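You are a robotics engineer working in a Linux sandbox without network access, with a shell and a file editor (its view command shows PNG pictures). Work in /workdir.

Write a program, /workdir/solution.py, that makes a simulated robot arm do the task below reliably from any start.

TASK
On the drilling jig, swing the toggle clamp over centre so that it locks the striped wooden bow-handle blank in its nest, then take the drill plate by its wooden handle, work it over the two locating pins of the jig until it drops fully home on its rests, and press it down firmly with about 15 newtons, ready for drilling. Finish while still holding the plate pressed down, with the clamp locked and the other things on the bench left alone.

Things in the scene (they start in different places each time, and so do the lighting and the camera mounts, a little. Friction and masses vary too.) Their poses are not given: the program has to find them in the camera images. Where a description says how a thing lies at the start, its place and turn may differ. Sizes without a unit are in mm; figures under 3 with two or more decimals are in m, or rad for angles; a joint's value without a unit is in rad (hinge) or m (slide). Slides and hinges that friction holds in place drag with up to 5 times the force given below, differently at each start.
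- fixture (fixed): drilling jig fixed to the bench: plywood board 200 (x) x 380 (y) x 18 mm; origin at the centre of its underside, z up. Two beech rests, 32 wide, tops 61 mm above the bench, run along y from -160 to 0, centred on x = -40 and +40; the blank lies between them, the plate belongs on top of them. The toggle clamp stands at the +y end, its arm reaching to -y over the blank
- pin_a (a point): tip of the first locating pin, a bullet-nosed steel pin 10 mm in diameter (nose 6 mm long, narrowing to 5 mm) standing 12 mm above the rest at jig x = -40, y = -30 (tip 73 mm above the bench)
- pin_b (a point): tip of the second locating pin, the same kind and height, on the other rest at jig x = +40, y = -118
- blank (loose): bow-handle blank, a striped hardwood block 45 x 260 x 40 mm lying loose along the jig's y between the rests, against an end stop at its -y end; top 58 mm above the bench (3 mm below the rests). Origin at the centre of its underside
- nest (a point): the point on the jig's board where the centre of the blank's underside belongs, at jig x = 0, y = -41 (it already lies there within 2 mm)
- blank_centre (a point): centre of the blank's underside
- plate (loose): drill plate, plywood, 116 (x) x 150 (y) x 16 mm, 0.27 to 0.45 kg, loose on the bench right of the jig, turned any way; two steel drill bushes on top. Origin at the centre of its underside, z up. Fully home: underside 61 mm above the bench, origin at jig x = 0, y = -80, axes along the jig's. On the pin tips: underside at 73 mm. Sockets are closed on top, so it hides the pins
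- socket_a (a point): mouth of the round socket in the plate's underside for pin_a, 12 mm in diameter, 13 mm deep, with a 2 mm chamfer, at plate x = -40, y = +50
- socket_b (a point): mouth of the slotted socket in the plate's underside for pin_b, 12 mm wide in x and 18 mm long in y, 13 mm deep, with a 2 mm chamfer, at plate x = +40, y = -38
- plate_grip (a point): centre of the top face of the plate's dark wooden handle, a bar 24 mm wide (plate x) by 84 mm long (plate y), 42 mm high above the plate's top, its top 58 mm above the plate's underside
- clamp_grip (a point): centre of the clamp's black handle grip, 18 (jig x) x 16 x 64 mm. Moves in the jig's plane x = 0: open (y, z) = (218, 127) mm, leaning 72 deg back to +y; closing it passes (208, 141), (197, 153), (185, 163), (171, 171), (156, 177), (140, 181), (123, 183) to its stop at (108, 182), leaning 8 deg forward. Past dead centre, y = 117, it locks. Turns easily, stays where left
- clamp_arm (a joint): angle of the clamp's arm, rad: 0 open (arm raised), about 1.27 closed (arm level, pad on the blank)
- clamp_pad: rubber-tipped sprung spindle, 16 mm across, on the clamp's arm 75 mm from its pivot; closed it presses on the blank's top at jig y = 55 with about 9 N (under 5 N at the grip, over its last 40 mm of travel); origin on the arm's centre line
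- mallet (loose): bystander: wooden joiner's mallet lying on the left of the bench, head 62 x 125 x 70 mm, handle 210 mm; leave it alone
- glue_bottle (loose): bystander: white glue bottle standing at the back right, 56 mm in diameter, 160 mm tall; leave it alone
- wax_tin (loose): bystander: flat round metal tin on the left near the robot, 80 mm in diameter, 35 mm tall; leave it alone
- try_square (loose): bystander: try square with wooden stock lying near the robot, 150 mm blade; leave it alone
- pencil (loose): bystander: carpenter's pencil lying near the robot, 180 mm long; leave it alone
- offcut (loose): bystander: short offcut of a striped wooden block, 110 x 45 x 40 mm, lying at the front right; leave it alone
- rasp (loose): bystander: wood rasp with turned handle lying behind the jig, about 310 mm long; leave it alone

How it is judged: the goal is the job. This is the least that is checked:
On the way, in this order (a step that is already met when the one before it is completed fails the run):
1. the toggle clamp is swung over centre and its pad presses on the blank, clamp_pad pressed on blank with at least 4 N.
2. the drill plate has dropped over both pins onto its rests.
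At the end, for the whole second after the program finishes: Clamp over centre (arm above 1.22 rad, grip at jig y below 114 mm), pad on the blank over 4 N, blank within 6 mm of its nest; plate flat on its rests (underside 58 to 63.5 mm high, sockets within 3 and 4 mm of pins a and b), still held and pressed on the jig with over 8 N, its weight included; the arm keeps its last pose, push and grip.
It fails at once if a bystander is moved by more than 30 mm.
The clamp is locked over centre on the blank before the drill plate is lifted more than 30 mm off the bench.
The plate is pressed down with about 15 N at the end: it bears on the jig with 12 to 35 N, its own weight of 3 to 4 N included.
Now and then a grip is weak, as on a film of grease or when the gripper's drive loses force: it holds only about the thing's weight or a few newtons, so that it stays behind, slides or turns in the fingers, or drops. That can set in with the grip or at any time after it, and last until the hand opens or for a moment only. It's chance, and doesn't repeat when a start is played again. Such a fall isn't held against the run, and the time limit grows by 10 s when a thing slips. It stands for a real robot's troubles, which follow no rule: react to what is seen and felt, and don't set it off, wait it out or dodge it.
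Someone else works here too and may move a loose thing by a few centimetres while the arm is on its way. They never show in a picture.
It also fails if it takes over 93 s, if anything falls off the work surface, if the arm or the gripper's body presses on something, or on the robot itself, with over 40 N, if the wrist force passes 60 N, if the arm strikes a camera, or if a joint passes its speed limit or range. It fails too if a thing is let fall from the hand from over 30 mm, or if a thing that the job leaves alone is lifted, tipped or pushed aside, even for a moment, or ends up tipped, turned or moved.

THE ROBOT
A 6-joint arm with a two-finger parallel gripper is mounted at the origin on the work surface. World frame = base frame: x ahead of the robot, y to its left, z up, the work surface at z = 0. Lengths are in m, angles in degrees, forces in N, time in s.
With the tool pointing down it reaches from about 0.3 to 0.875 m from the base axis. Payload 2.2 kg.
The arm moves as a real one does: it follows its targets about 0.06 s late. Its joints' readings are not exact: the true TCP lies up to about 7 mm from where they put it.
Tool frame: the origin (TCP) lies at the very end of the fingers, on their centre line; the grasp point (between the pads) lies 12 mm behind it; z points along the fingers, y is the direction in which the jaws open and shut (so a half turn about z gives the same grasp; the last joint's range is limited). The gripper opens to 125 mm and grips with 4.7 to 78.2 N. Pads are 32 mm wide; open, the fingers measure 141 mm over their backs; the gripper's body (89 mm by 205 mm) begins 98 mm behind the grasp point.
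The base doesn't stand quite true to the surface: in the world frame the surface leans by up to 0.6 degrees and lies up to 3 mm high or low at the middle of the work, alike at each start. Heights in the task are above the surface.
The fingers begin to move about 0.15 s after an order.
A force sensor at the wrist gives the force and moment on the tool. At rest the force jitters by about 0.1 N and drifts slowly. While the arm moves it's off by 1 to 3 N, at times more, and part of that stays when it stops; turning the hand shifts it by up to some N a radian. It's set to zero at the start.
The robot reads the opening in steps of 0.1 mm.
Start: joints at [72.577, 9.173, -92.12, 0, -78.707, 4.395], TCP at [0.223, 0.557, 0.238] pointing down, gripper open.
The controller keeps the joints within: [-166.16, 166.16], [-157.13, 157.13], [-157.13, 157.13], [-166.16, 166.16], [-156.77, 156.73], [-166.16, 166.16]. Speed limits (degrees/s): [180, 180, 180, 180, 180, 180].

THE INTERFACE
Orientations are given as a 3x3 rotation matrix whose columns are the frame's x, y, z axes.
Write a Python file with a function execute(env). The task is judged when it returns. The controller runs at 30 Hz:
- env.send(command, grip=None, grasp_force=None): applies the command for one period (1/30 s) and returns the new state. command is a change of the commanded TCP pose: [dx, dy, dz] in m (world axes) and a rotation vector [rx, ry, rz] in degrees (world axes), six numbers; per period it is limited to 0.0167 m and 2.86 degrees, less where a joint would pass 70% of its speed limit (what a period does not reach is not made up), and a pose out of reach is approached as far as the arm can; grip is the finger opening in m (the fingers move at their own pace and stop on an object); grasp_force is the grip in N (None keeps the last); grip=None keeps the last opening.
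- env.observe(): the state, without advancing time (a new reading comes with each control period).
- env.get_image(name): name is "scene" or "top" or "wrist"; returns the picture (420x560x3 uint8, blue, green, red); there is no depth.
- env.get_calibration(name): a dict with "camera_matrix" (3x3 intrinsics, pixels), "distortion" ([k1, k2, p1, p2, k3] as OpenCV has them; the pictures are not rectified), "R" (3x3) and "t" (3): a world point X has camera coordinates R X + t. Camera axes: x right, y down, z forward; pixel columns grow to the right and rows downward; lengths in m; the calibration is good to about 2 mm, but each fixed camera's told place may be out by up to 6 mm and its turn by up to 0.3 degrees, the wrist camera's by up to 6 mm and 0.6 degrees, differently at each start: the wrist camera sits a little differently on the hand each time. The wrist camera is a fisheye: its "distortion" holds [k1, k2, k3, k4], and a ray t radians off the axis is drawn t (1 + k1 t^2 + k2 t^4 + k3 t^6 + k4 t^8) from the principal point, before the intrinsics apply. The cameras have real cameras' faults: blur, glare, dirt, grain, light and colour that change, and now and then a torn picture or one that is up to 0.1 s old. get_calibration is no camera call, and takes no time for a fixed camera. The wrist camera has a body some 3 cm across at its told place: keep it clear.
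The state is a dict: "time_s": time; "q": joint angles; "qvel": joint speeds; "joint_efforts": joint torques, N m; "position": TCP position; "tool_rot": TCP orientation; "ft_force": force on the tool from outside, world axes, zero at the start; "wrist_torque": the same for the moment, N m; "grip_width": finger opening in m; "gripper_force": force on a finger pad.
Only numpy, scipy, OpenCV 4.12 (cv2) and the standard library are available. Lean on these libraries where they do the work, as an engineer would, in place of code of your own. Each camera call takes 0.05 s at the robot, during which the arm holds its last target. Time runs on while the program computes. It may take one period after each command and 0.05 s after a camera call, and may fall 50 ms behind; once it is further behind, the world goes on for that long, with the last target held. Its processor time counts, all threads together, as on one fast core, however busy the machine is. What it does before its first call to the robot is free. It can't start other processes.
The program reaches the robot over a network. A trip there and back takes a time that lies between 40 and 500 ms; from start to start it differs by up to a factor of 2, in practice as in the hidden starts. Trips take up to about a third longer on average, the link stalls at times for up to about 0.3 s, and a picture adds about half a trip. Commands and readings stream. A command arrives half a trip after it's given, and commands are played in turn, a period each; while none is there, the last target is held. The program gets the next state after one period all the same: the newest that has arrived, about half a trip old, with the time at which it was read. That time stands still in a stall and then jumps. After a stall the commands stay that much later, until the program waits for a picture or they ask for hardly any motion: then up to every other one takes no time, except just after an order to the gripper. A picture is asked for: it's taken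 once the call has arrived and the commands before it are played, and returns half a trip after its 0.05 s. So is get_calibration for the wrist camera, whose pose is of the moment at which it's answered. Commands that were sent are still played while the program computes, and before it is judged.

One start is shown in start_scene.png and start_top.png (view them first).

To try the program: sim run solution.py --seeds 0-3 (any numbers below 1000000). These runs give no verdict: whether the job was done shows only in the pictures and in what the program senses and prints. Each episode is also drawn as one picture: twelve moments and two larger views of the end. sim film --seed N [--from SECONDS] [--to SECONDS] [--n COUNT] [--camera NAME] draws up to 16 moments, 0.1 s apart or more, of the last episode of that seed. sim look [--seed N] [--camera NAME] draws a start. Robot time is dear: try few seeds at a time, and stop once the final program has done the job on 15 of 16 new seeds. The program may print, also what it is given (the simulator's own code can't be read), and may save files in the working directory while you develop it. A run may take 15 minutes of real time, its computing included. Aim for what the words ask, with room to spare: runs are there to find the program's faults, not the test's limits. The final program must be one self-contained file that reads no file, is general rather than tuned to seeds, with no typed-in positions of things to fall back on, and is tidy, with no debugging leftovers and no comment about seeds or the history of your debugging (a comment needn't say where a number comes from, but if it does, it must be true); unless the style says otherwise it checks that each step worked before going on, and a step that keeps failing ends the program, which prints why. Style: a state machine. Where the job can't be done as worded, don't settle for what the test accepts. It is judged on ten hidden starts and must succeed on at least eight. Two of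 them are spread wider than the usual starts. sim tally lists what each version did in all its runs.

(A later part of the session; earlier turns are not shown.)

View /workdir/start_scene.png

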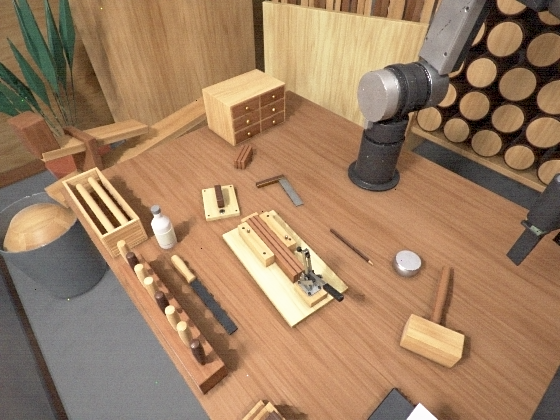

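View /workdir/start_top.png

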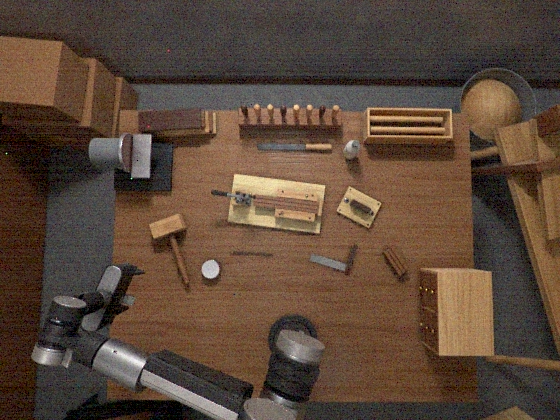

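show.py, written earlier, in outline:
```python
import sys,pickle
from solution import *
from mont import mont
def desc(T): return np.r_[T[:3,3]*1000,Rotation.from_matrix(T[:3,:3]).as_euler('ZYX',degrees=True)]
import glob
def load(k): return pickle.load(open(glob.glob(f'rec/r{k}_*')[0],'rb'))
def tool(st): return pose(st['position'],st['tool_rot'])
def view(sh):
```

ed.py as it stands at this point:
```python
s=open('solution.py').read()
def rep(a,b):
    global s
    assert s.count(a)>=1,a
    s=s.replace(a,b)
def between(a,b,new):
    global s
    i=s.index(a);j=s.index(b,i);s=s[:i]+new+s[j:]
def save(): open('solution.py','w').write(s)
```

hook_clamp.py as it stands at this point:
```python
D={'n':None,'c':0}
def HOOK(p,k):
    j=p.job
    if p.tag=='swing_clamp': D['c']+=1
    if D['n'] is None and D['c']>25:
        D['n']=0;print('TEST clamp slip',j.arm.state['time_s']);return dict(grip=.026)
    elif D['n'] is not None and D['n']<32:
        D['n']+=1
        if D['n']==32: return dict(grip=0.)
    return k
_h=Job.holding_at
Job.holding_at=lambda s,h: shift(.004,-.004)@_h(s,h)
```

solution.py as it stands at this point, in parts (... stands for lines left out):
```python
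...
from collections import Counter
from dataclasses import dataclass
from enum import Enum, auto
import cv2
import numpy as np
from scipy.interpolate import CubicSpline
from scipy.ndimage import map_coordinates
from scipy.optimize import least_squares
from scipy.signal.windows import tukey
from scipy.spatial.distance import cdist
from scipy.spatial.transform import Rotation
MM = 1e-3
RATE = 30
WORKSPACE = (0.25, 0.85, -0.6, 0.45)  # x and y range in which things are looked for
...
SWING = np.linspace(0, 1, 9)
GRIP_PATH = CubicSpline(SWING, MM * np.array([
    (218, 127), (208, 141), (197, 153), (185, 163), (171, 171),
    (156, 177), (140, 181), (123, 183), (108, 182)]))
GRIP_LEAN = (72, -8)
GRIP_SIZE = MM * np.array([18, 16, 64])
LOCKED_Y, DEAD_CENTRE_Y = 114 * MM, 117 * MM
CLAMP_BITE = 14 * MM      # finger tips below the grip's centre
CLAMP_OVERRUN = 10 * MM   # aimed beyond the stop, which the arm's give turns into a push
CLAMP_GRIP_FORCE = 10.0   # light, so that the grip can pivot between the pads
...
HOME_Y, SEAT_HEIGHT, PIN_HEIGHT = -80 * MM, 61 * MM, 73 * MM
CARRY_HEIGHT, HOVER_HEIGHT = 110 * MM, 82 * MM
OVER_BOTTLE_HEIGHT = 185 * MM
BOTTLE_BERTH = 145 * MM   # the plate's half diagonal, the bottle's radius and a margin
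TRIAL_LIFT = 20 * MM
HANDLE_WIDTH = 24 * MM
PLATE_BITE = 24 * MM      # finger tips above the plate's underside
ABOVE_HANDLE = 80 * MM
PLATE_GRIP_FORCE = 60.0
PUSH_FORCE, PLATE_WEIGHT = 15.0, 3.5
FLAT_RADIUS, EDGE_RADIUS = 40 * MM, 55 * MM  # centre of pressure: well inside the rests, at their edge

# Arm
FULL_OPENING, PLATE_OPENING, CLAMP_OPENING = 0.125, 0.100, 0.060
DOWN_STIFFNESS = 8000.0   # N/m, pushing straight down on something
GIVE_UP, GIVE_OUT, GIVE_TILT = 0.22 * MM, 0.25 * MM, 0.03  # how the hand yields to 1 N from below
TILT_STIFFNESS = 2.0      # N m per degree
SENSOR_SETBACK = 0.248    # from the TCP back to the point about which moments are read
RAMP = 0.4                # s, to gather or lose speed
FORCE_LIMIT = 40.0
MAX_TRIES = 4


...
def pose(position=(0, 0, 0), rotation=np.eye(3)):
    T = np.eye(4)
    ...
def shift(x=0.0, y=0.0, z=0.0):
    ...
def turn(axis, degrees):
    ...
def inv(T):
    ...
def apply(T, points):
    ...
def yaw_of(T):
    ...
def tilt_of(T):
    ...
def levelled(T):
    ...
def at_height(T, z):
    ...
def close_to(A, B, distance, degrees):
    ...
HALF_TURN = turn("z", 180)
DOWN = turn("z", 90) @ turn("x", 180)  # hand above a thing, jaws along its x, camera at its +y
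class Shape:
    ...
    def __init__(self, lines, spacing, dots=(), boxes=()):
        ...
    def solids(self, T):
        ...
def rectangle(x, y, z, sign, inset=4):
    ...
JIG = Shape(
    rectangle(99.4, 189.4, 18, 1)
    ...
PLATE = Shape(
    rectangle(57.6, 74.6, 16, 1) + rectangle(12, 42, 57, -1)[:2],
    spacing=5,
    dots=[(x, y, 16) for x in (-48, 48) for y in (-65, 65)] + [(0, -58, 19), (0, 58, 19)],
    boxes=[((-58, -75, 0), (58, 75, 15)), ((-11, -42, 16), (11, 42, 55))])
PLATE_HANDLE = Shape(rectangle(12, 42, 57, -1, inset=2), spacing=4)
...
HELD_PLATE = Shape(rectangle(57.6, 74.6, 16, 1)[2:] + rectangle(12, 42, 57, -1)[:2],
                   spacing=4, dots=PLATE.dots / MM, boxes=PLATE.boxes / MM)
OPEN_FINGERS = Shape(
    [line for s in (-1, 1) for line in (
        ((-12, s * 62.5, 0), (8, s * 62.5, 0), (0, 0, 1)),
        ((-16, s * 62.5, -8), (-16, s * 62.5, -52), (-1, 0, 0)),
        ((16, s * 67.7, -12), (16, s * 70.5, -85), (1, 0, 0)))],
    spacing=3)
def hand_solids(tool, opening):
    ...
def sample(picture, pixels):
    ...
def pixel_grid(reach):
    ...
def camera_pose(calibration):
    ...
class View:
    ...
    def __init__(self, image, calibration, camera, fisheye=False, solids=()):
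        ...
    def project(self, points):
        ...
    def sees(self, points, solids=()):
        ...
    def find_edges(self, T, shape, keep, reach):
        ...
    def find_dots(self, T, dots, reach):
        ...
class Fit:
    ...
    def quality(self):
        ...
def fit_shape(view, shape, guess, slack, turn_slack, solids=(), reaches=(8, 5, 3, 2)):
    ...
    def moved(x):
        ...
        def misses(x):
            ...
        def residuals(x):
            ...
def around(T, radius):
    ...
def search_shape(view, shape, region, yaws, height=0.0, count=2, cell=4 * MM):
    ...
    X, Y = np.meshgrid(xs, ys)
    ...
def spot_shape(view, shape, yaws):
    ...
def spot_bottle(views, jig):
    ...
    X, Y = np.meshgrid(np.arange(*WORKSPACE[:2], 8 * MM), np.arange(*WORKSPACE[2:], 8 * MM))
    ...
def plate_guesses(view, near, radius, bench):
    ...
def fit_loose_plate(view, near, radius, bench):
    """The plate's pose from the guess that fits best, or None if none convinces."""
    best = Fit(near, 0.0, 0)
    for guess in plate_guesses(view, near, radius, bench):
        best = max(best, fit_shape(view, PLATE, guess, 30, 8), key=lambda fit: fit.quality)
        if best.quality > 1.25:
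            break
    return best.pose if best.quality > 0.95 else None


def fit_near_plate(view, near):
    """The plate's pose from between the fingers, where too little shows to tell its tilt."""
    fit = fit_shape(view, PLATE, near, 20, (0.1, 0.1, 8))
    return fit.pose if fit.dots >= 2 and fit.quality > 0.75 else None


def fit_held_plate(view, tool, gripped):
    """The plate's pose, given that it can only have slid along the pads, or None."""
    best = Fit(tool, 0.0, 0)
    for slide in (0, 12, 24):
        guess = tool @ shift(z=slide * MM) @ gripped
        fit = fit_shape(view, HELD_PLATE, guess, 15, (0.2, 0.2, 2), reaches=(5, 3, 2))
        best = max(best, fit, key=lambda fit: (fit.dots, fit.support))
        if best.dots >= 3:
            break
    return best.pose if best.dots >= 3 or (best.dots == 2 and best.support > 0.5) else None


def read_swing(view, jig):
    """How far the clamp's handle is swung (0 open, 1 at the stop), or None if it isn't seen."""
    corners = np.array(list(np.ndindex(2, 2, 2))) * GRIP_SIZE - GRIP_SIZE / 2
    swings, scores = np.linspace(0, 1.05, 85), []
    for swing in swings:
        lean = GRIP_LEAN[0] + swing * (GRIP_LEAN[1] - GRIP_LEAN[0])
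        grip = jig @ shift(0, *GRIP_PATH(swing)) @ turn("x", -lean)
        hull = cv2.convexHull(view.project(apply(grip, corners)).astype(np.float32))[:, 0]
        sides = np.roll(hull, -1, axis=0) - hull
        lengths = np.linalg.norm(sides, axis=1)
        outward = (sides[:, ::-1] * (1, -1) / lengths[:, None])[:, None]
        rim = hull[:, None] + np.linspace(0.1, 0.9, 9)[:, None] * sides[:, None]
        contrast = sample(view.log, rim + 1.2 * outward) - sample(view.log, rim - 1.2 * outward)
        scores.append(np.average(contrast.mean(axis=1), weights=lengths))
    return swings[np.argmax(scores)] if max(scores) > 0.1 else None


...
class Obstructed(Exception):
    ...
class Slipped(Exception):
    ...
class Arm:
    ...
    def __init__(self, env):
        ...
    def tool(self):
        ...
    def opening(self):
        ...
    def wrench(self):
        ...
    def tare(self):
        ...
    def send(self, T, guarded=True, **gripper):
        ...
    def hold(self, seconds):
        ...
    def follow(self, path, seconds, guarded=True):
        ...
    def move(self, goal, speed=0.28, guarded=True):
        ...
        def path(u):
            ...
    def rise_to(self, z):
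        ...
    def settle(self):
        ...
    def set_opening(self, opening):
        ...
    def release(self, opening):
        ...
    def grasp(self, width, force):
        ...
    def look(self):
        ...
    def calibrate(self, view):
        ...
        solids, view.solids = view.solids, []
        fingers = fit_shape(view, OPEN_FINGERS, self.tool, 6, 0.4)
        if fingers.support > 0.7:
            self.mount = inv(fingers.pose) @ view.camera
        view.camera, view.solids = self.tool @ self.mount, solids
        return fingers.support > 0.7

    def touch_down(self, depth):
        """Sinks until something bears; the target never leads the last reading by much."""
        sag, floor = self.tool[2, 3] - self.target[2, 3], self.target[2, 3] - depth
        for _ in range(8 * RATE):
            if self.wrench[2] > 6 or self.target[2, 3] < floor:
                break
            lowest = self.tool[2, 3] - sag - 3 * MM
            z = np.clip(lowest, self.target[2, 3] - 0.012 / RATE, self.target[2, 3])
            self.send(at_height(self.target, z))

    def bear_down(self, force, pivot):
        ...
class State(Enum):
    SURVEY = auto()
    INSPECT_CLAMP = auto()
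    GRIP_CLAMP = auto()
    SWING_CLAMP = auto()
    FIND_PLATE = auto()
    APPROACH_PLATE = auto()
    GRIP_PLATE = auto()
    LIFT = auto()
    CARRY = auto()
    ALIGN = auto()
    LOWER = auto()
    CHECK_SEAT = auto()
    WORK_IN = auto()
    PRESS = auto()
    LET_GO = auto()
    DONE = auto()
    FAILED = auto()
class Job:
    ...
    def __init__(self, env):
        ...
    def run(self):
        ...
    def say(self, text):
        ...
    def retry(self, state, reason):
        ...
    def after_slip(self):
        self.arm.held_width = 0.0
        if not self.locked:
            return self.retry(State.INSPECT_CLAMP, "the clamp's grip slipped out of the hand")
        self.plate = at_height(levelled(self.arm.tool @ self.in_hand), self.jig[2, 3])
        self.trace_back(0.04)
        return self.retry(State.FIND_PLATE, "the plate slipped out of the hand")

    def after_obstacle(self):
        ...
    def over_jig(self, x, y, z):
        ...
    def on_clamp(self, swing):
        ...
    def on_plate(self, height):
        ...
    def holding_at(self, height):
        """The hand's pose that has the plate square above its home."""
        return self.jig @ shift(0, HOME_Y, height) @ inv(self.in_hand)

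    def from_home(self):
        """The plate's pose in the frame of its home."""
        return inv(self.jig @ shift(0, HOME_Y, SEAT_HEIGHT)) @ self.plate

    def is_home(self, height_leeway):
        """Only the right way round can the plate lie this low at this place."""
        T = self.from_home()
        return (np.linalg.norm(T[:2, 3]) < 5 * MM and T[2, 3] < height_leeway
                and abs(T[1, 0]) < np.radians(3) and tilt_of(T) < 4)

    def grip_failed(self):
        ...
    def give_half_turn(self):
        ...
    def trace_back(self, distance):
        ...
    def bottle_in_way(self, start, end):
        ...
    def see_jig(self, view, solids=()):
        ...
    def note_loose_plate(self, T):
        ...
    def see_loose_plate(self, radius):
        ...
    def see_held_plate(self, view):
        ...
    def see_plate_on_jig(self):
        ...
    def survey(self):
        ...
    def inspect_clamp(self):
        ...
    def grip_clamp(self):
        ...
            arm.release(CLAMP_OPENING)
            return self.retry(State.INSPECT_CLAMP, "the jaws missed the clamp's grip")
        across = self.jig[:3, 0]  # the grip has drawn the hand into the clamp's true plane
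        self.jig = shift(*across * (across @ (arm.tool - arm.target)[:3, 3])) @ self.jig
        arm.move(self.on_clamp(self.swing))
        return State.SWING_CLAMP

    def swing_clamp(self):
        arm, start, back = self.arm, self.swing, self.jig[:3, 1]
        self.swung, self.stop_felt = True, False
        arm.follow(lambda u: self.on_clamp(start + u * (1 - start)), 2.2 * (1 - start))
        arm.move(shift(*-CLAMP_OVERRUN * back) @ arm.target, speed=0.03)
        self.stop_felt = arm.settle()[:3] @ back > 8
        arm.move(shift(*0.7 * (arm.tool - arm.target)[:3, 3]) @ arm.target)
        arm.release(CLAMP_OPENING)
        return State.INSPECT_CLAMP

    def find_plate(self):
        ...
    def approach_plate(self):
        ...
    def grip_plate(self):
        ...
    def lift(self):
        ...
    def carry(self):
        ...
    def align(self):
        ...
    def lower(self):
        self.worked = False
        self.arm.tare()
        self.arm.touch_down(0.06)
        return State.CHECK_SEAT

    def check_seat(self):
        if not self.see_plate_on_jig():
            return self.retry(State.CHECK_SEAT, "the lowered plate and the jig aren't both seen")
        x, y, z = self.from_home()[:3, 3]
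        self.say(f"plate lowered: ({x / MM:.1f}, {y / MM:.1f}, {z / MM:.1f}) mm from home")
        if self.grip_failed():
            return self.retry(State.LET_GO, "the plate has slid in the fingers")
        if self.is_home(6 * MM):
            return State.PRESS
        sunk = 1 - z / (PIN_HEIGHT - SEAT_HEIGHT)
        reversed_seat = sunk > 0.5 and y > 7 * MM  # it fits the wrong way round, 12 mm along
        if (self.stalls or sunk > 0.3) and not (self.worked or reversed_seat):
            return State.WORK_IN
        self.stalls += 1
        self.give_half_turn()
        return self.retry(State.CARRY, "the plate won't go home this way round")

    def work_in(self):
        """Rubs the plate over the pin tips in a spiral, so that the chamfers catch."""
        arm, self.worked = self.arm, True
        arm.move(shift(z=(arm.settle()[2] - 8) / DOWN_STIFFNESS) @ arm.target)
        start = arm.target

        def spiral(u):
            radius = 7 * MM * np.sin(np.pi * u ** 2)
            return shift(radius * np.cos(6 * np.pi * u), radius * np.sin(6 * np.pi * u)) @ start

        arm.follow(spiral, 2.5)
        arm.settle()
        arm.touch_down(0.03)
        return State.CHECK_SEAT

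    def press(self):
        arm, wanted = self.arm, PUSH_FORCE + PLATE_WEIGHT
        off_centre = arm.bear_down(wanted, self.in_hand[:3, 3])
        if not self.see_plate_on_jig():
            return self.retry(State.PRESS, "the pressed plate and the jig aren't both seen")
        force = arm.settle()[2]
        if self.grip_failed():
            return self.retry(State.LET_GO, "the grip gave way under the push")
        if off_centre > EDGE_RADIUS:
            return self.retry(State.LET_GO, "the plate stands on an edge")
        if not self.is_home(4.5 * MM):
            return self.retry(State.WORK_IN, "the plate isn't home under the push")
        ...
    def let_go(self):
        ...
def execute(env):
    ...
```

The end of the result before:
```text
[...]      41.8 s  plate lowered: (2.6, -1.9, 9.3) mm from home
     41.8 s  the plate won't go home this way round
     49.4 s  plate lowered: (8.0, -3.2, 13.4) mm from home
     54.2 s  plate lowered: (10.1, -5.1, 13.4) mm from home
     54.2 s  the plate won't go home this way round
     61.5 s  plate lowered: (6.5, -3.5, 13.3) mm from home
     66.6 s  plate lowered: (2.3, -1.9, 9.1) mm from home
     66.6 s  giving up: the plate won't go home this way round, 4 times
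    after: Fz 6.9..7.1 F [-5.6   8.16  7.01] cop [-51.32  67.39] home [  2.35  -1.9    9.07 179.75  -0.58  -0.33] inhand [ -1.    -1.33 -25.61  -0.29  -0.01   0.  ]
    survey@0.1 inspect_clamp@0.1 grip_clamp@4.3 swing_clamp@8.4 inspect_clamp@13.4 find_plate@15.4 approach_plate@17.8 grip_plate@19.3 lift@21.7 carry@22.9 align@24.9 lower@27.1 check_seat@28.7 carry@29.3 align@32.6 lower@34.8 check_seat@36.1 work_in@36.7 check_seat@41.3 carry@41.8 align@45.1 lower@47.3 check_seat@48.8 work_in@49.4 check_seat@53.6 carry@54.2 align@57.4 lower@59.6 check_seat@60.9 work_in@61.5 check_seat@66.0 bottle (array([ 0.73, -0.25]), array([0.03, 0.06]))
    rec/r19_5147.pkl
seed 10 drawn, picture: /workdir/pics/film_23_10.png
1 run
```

```bash
cd /workdir; python3 - <<'E'
from show import *
ims=[]
for k,n in ((17,6),(16,3)):
    R=load(k);I=[i for i,s in enumerate(R['shots']) if s[0]=='find_plate'][1];ims+=[draw(R,i) for i in range(I,I+n)]
    for i in range(I,I+n):
        f=max([f for f in R['fits'] if f[0]==i],key=lambda f:f[4]+.1*f[5]);print(k,i,desc(R['shots'][i][7]),desc(f[3]),f[4:])
mont(ims,'pics/a.png',3)
E
```

View /workdir/pics/a.png

```text
17 9 [ 496.05 -144.22   -5.63   -2.43    0.      0.  ] [ 446.98 -351.01  -16.12   25.33   25.88   -9.9 ] (np.float64(0.75), 0)
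17 10 [ 459.64 -258.57   -5.63   -2.43    0.      0.  ] [ 449.33 -339.72   -7.36   27.84    1.73    0.53] (np.float64(0.8984375), 0)
17 11 [ 423.23 -372.91   -5.63   -2.43    0.      0.  ] [ 448.43 -340.15   -5.94   27.81    0.61    0.55] (np.float64(0.9296875), 2)
17 12 [ 448.43 -340.15   -5.94   27.81    0.      0.  ] [ 446.98 -337.6    -8.56   27.97    0.82    1.08] (np.float64(0.984375), 5)
17 13 [ 446.98 -337.6    -8.56   27.97    0.      0.  ] [ 447.8  -337.98   -8.66   27.86    0.01    0.01] (np.float64(0.9418604651162791), 5)
17 14 [ 447.8  -337.98   -8.66   27.86    0.      0.  ] [ 448.05 -337.55    9.7    27.83    0.17   -0.02] (np.float64(0.8947368421052632), 3)
16 9 [514.34  87.89  -4.96  -8.38   0.     0.  ] [416.28 112.84  60.17 170.25   2.1   -9.35] (np.float64(0.5447154471544715), 0)
16 10 [553.03 -25.7   -4.96  -8.38   0.     0.  ] [ 518.61 -125.11   -4.55   18.08    1.92   -0.05] (np.float64(0.8976377952755905), 2)
16 11 [ 518.61 -125.11   -4.55   18.08    0.      0.  ] [ 519.49 -125.     -4.37   17.91   -0.65    1.1 ] (np.float64(0.9296875), 4)
```

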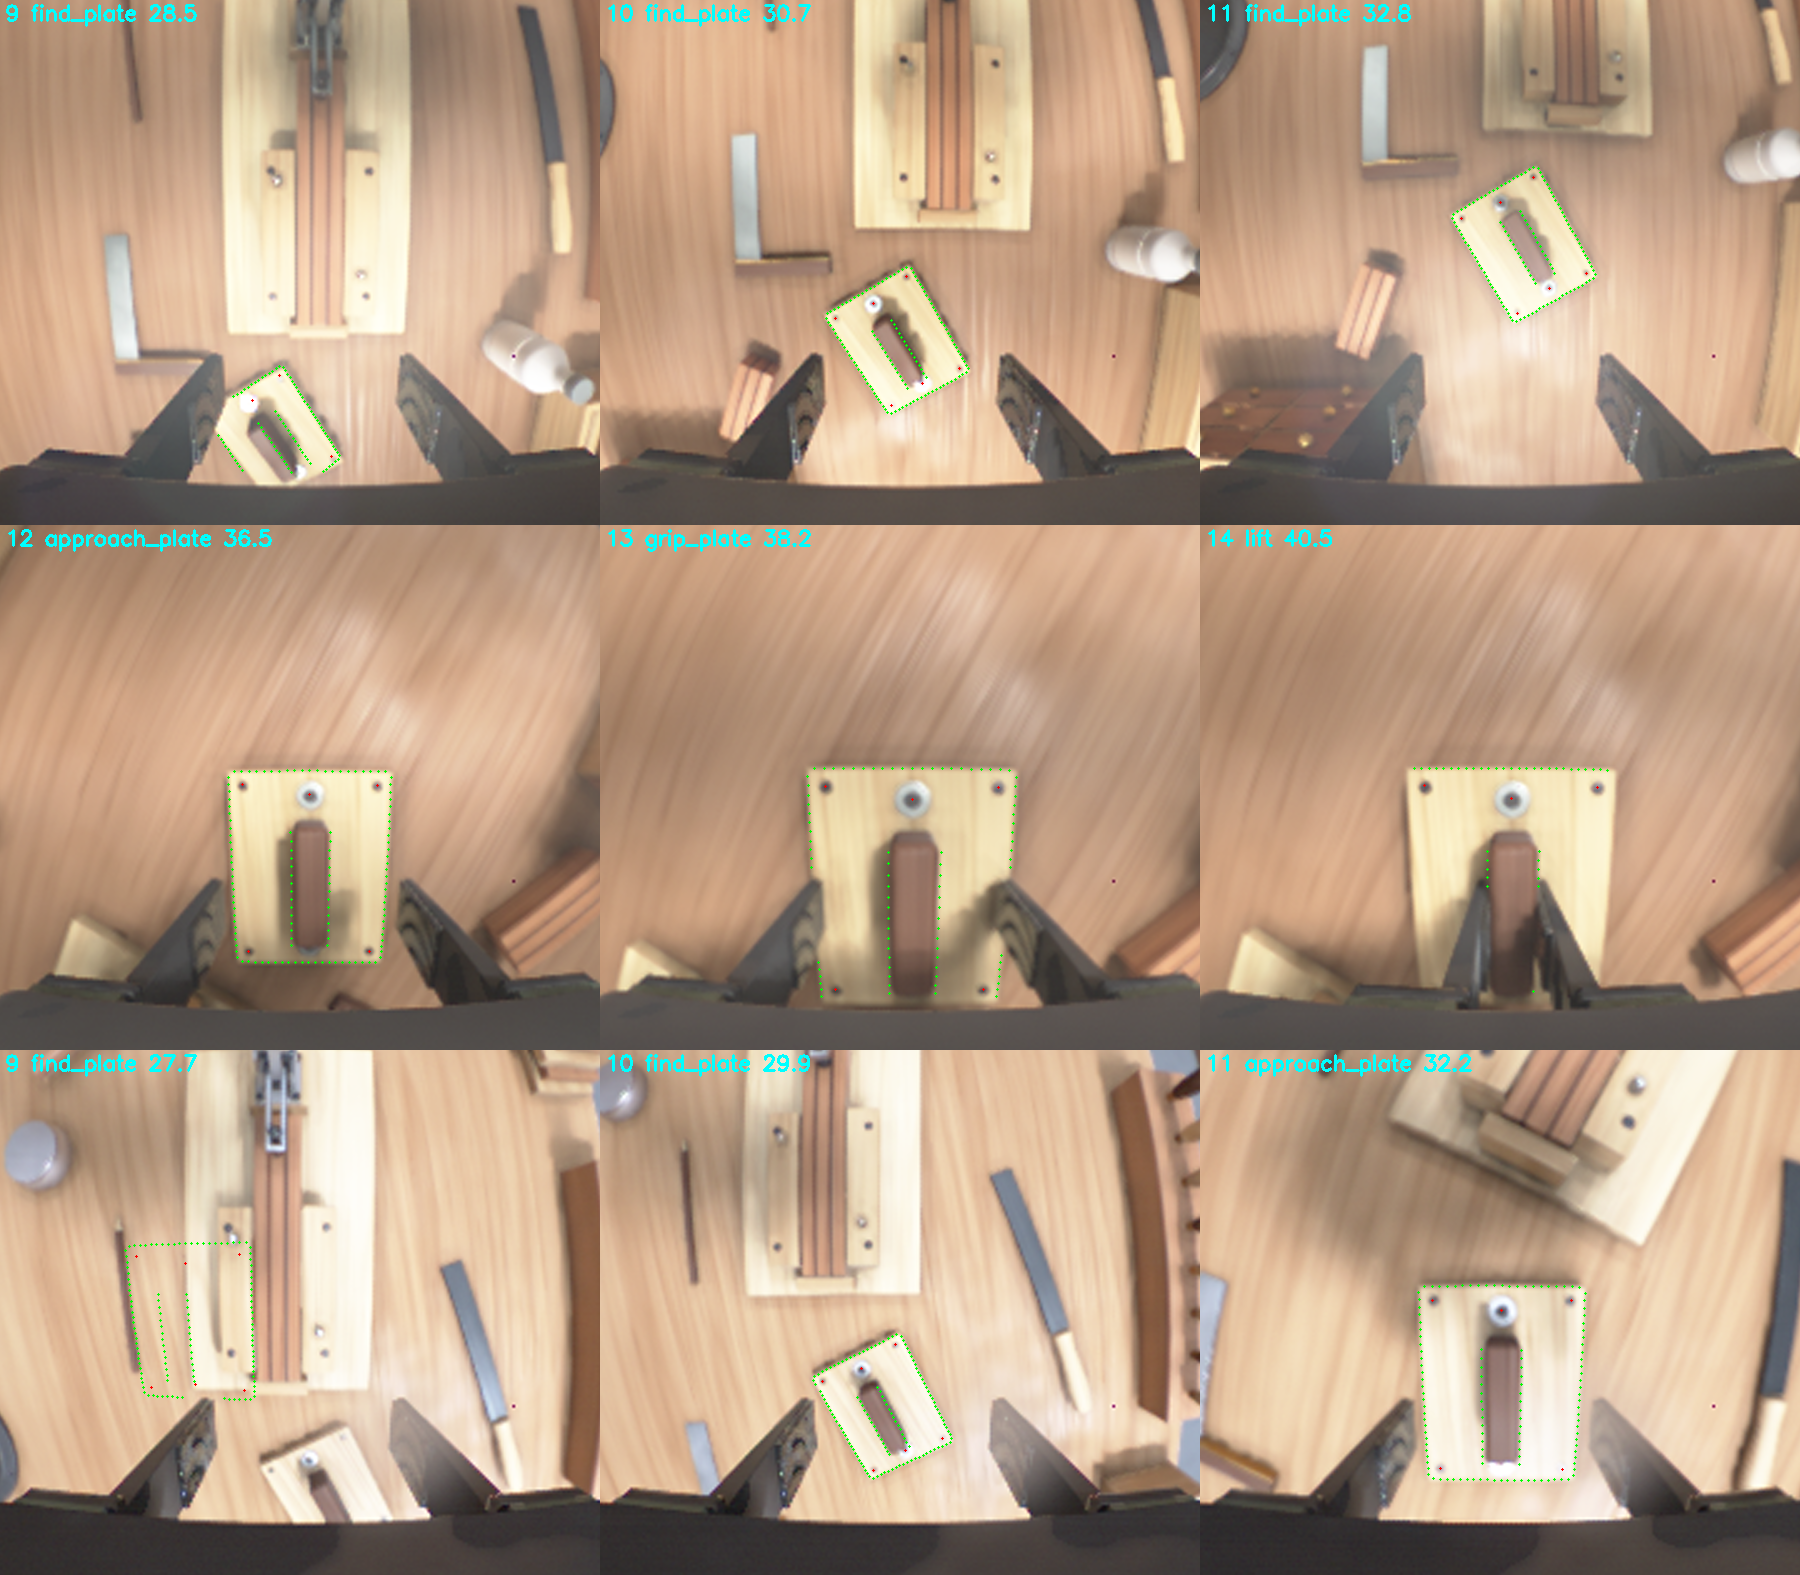

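```bash
cd /workdir; python3 - <<'E'
from ed import *
rep('''    return best.pose if best.quality > 0.95 else None
''','''    on_bench = tilt_of(best.pose) < 4 and abs(best.pose[2, 3] - bench) < 12 * MM
    return best.pose if best.quality > (0.75 if on_bench else 0.95) else None
''')
rep("fit.dots >= 2 and fit.quality > 0.75","fit.quality > 0.72")
between("def fit_held_plate","def read_swing",'''def fit_held_plate(view, tool, gripped):
    """The plate's pose, given that it can only have slid along the pads, or None."""
    guesses = [tool @ shift(z=slide * MM) @ gripped for slide in (0, 12, 24)]
    for shape, dots, support in ((HELD_PLATE, 3, 0.25), (HELD_PLATE, 2, 0.5), (PLATE, 0, 0.8)):
        for guess in guesses:
            fit = fit_shape(view, shape, guess, 15, (0.2, 0.2, 2), reaches=(5, 3, 2))
            if fit.dots >= dots and fit.support > support:
                return fit.pose
    # Glare has washed out the screws: the handle and the front edge can still confirm the grip.
    fit = fit_shape(view, HELD_PLATE, guesses[0], 0.3, 0.1, reaches=(2,))
    return fit.pose if fit.support > 0.5 else None


''')
between("    def work_in","    def press",'''    def work_in(self):
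        """Rubs the plate over the pins in a spiral, then gives way to the chamfers that caught."""
        arm, self.worked = self.arm, True
        arm.move(shift(z=(arm.settle()[2] - 10) / DOWN_STIFFNESS) @ arm.target)
        start = arm.target

        def spiral(u):
            radius = 7 * MM * np.sin(np.pi * u ** 2)
            return shift(radius * np.cos(6 * np.pi * u), radius * np.sin(6 * np.pi * u)) @ start

        if self.sunk() < 0.25:
            arm.follow(spiral, 2.5)
        for _ in range(4):
            arm.touch_down(0.02, 10)
            side_load = arm.settle()[:2]
            if np.linalg.norm(side_load) < 4:
                break
            arm.move(shift(*side_load * GIVE_SIDEWAYS) @ arm.target)
            arm.settle()
        return State.CHECK_SEAT

''')
between("        sunk = 1 - z","        self.stalls += 1",'''        reversed_seat = self.sunk() > 0.5 and y > 7 * MM  # it fits the wrong way round, 12 mm along
        if (self.stalls or self.sunk() > 0.3) and not (self.worked or reversed_seat):
            return State.WORK_IN
''')
rep("    def is_home(",'''    def sunk(self):
        """How far down the pins the plate is: 0 on their tips, 1 on the rests."""
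        return 1 - self.from_home()[2, 3] / (PIN_HEIGHT - SEAT_HEIGHT)

    def is_home(''')
rep("def touch_down(self, depth):","def touch_down(self, depth, force):")
rep("self.wrench[2] > 6","self.wrench[2] > force")
rep("touch_down(0.06)","touch_down(0.06, 6)")
rep("TILT_STIFFNESS = 2.0","GIVE_SIDEWAYS = 0.4 * MM  # and to 1 N from the side\nTILT_STIFFNESS = 2.0")
rep("self.trace_back(0.04)","self.trace_back(0.06)")
save()
E
cat > hook_clamp.py <<'E'
D={'n':None,'c':0}
def HOOK(p,k):
    j=p.job
    if p.tag=='swing_clamp': D['c']+=1
    if D['n'] is None and D['c']>22:
        D['n']=0;print('TEST clamp slip',j.arm.state['time_s']);return dict(grip=.026)
    return k
_h=Job.holding_at
Job.holding_at=lambda s,h: shift(.004,-.004)@_h(s,h)
E
cat > t14.py <<'E'
from show import *
for k in range(4,20):
    R=load(k);o=[];G=None
    for i,nm,g,T,sup,d in R['fits']:
        if nm=='held':
            v=view(R['shots'][i]);D=PLATE.dots[v.sees(apply(T,PLATE.dots),PLATE.solids(T))];_,dep=v.find_dots(T,D,2)
            f=fit_shape(v,HELD_PLATE,T,.3,.1,reaches=(2,));o.append((np.sort(dep)[::-1][2] if len(dep)>2 else 0,sup,f.support))
    if o: print(k,'weakest dot, support, blind support (min)',np.min(o,axis=0),'jig',min(f[4] for f in R['fits'] if f[1]=='jig'),'fingers',[round(f[4],2) for f in R['fits'] if f[1]=='fingers'])
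E
python3 t14.py; cat solution.py devtail.py hook_clamp.py > dev_c.py; sim run dev_c.py --seeds 10
```

```text
4 weakest dot, support, blind support (min) [0.08 0.69 0.77] jig 0.9692307692307692 fingers [np.float64(1.0)]
5 weakest dot, support, blind support (min) [0.24 0.53 0.57] jig 0.9342105263157895 fingers [np.float64(1.0)]
6 weakest dot, support, blind support (min) [0.19 0.66 0.65] jig 0.9788732394366197 fingers [np.float64(1.0)]
7 weakest dot, support, blind support (min) [0.18 0.68 0.68] jig 0.9716981132075472 fingers [np.float64(1.0)]
8 weakest dot, support, blind support (min) [0.11 0.56 0.54] jig 1.0 fingers [np.float64(1.0)]
9 weakest dot, support, blind support (min) [0.29 0.84 0.84] jig 0.9861111111111112 fingers [np.float64(1.0)]
10 weakest dot, support, blind support (min) [0.22 0.58 0.58] jig 0.9710144927536232 fingers [np.float64(1.0)]
11 weakest dot, support, blind support (min) [0.03 0.66 0.66] jig 0.9655172413793104 fingers [np.float64(1.0)]
12 weakest dot, support, blind support (min) [0.1  0.86 0.86] jig 0.9785714285714285 fingers [np.float64(1.0)]
13 weakest dot, support, blind support (min) [0.13 0.63 0.63] jig 0.9788732394366197 fingers [np.float64(0.99)]
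14 weakest dot, support, blind support (min) [0.17 0.63 0.67] jig 0.970873786407767 fingers [np.float64(1.0)]
15 weakest dot, support, blind support (min) [0.23 0.54 0.55] jig 0.9345794392523364 fingers [np.float64(1.0)]
16 weakest dot, support, blind support (min) [0.1  0.54 0.51] jig 0.9785714285714285 fingers [np.float64(1.0)]
17 weakest dot, support, blind support (min) [0.17 0.82 0.79] jig 0.986013986013986 fingers [np.float64(0.99)]
18 weakest dot, support, blind support (min) [0.15 0.71 0.72] jig 0.9716981132075472 fingers [np.float64(1.0)]
19 weakest dot, support, blind support (min) [0.23 0.59 0.59] jig 0.9626168224299065 fingers [np.float64(1.0)]
seed 10: ran (60.16 s, 1.09 s of it while the program computed)
  peaks (forces smoothed over 0.04 s; joint_speed as a share of its limit): {'wrist_N': 20.17, 'joint_speed': 0.42}
  printed:
    TEST clamp slip 9.125
     15.4 s  the clamp didn't lock
     24.5 s  clamp locked: its grip is seen at y = 109 mm
     38.4 s  plate lowered: (7.7, -3.0, 13.3) mm from home
     38.4 s  the plate won't go home this way round
     45.8 s  plate lowered: (6.5, -3.3, 13.4) mm from home
     53.8 s  plate lowered: (1.7, -1.1, 1.9) mm from home
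     57.5 s  done: the plate is home and bears on the jig with 19.0 N
    after: Fz 18.8..19.1 F [-2.29  2.64 18.96] cop [ 34.95 -13.35] home [ 1.5  -0.99  1.53 -0.02  0.83  0.74] inhand [ -1.11  -1.13 -25.03 179.72  -0.    -0.  ]
    survey@0.1 inspect_clamp@0.1 grip_clamp@4.3 swing_clamp@8.4 inspect_clamp@13.4 grip_clamp@15.4 swing_clamp@19.1 inspect_clamp@22.4 find_plate@24.5 approach_plate@26.9 grip_plate@28.5 lift@30.9 carry@32.2 align@34.1 lower@36.3 check_seat@37.8 carry@38.4 align@41.6 lower@43.8 check_seat@45.2 work_in@45.8 check_seat@53.2 press@53.8 bottle (array([ 0.73, -0.25]), array([0.03, 0.06]))
    rec/r20_6882.pkl
seed 10 drawn, picture: /workdir/pics/film_24_10.png
1 run
```

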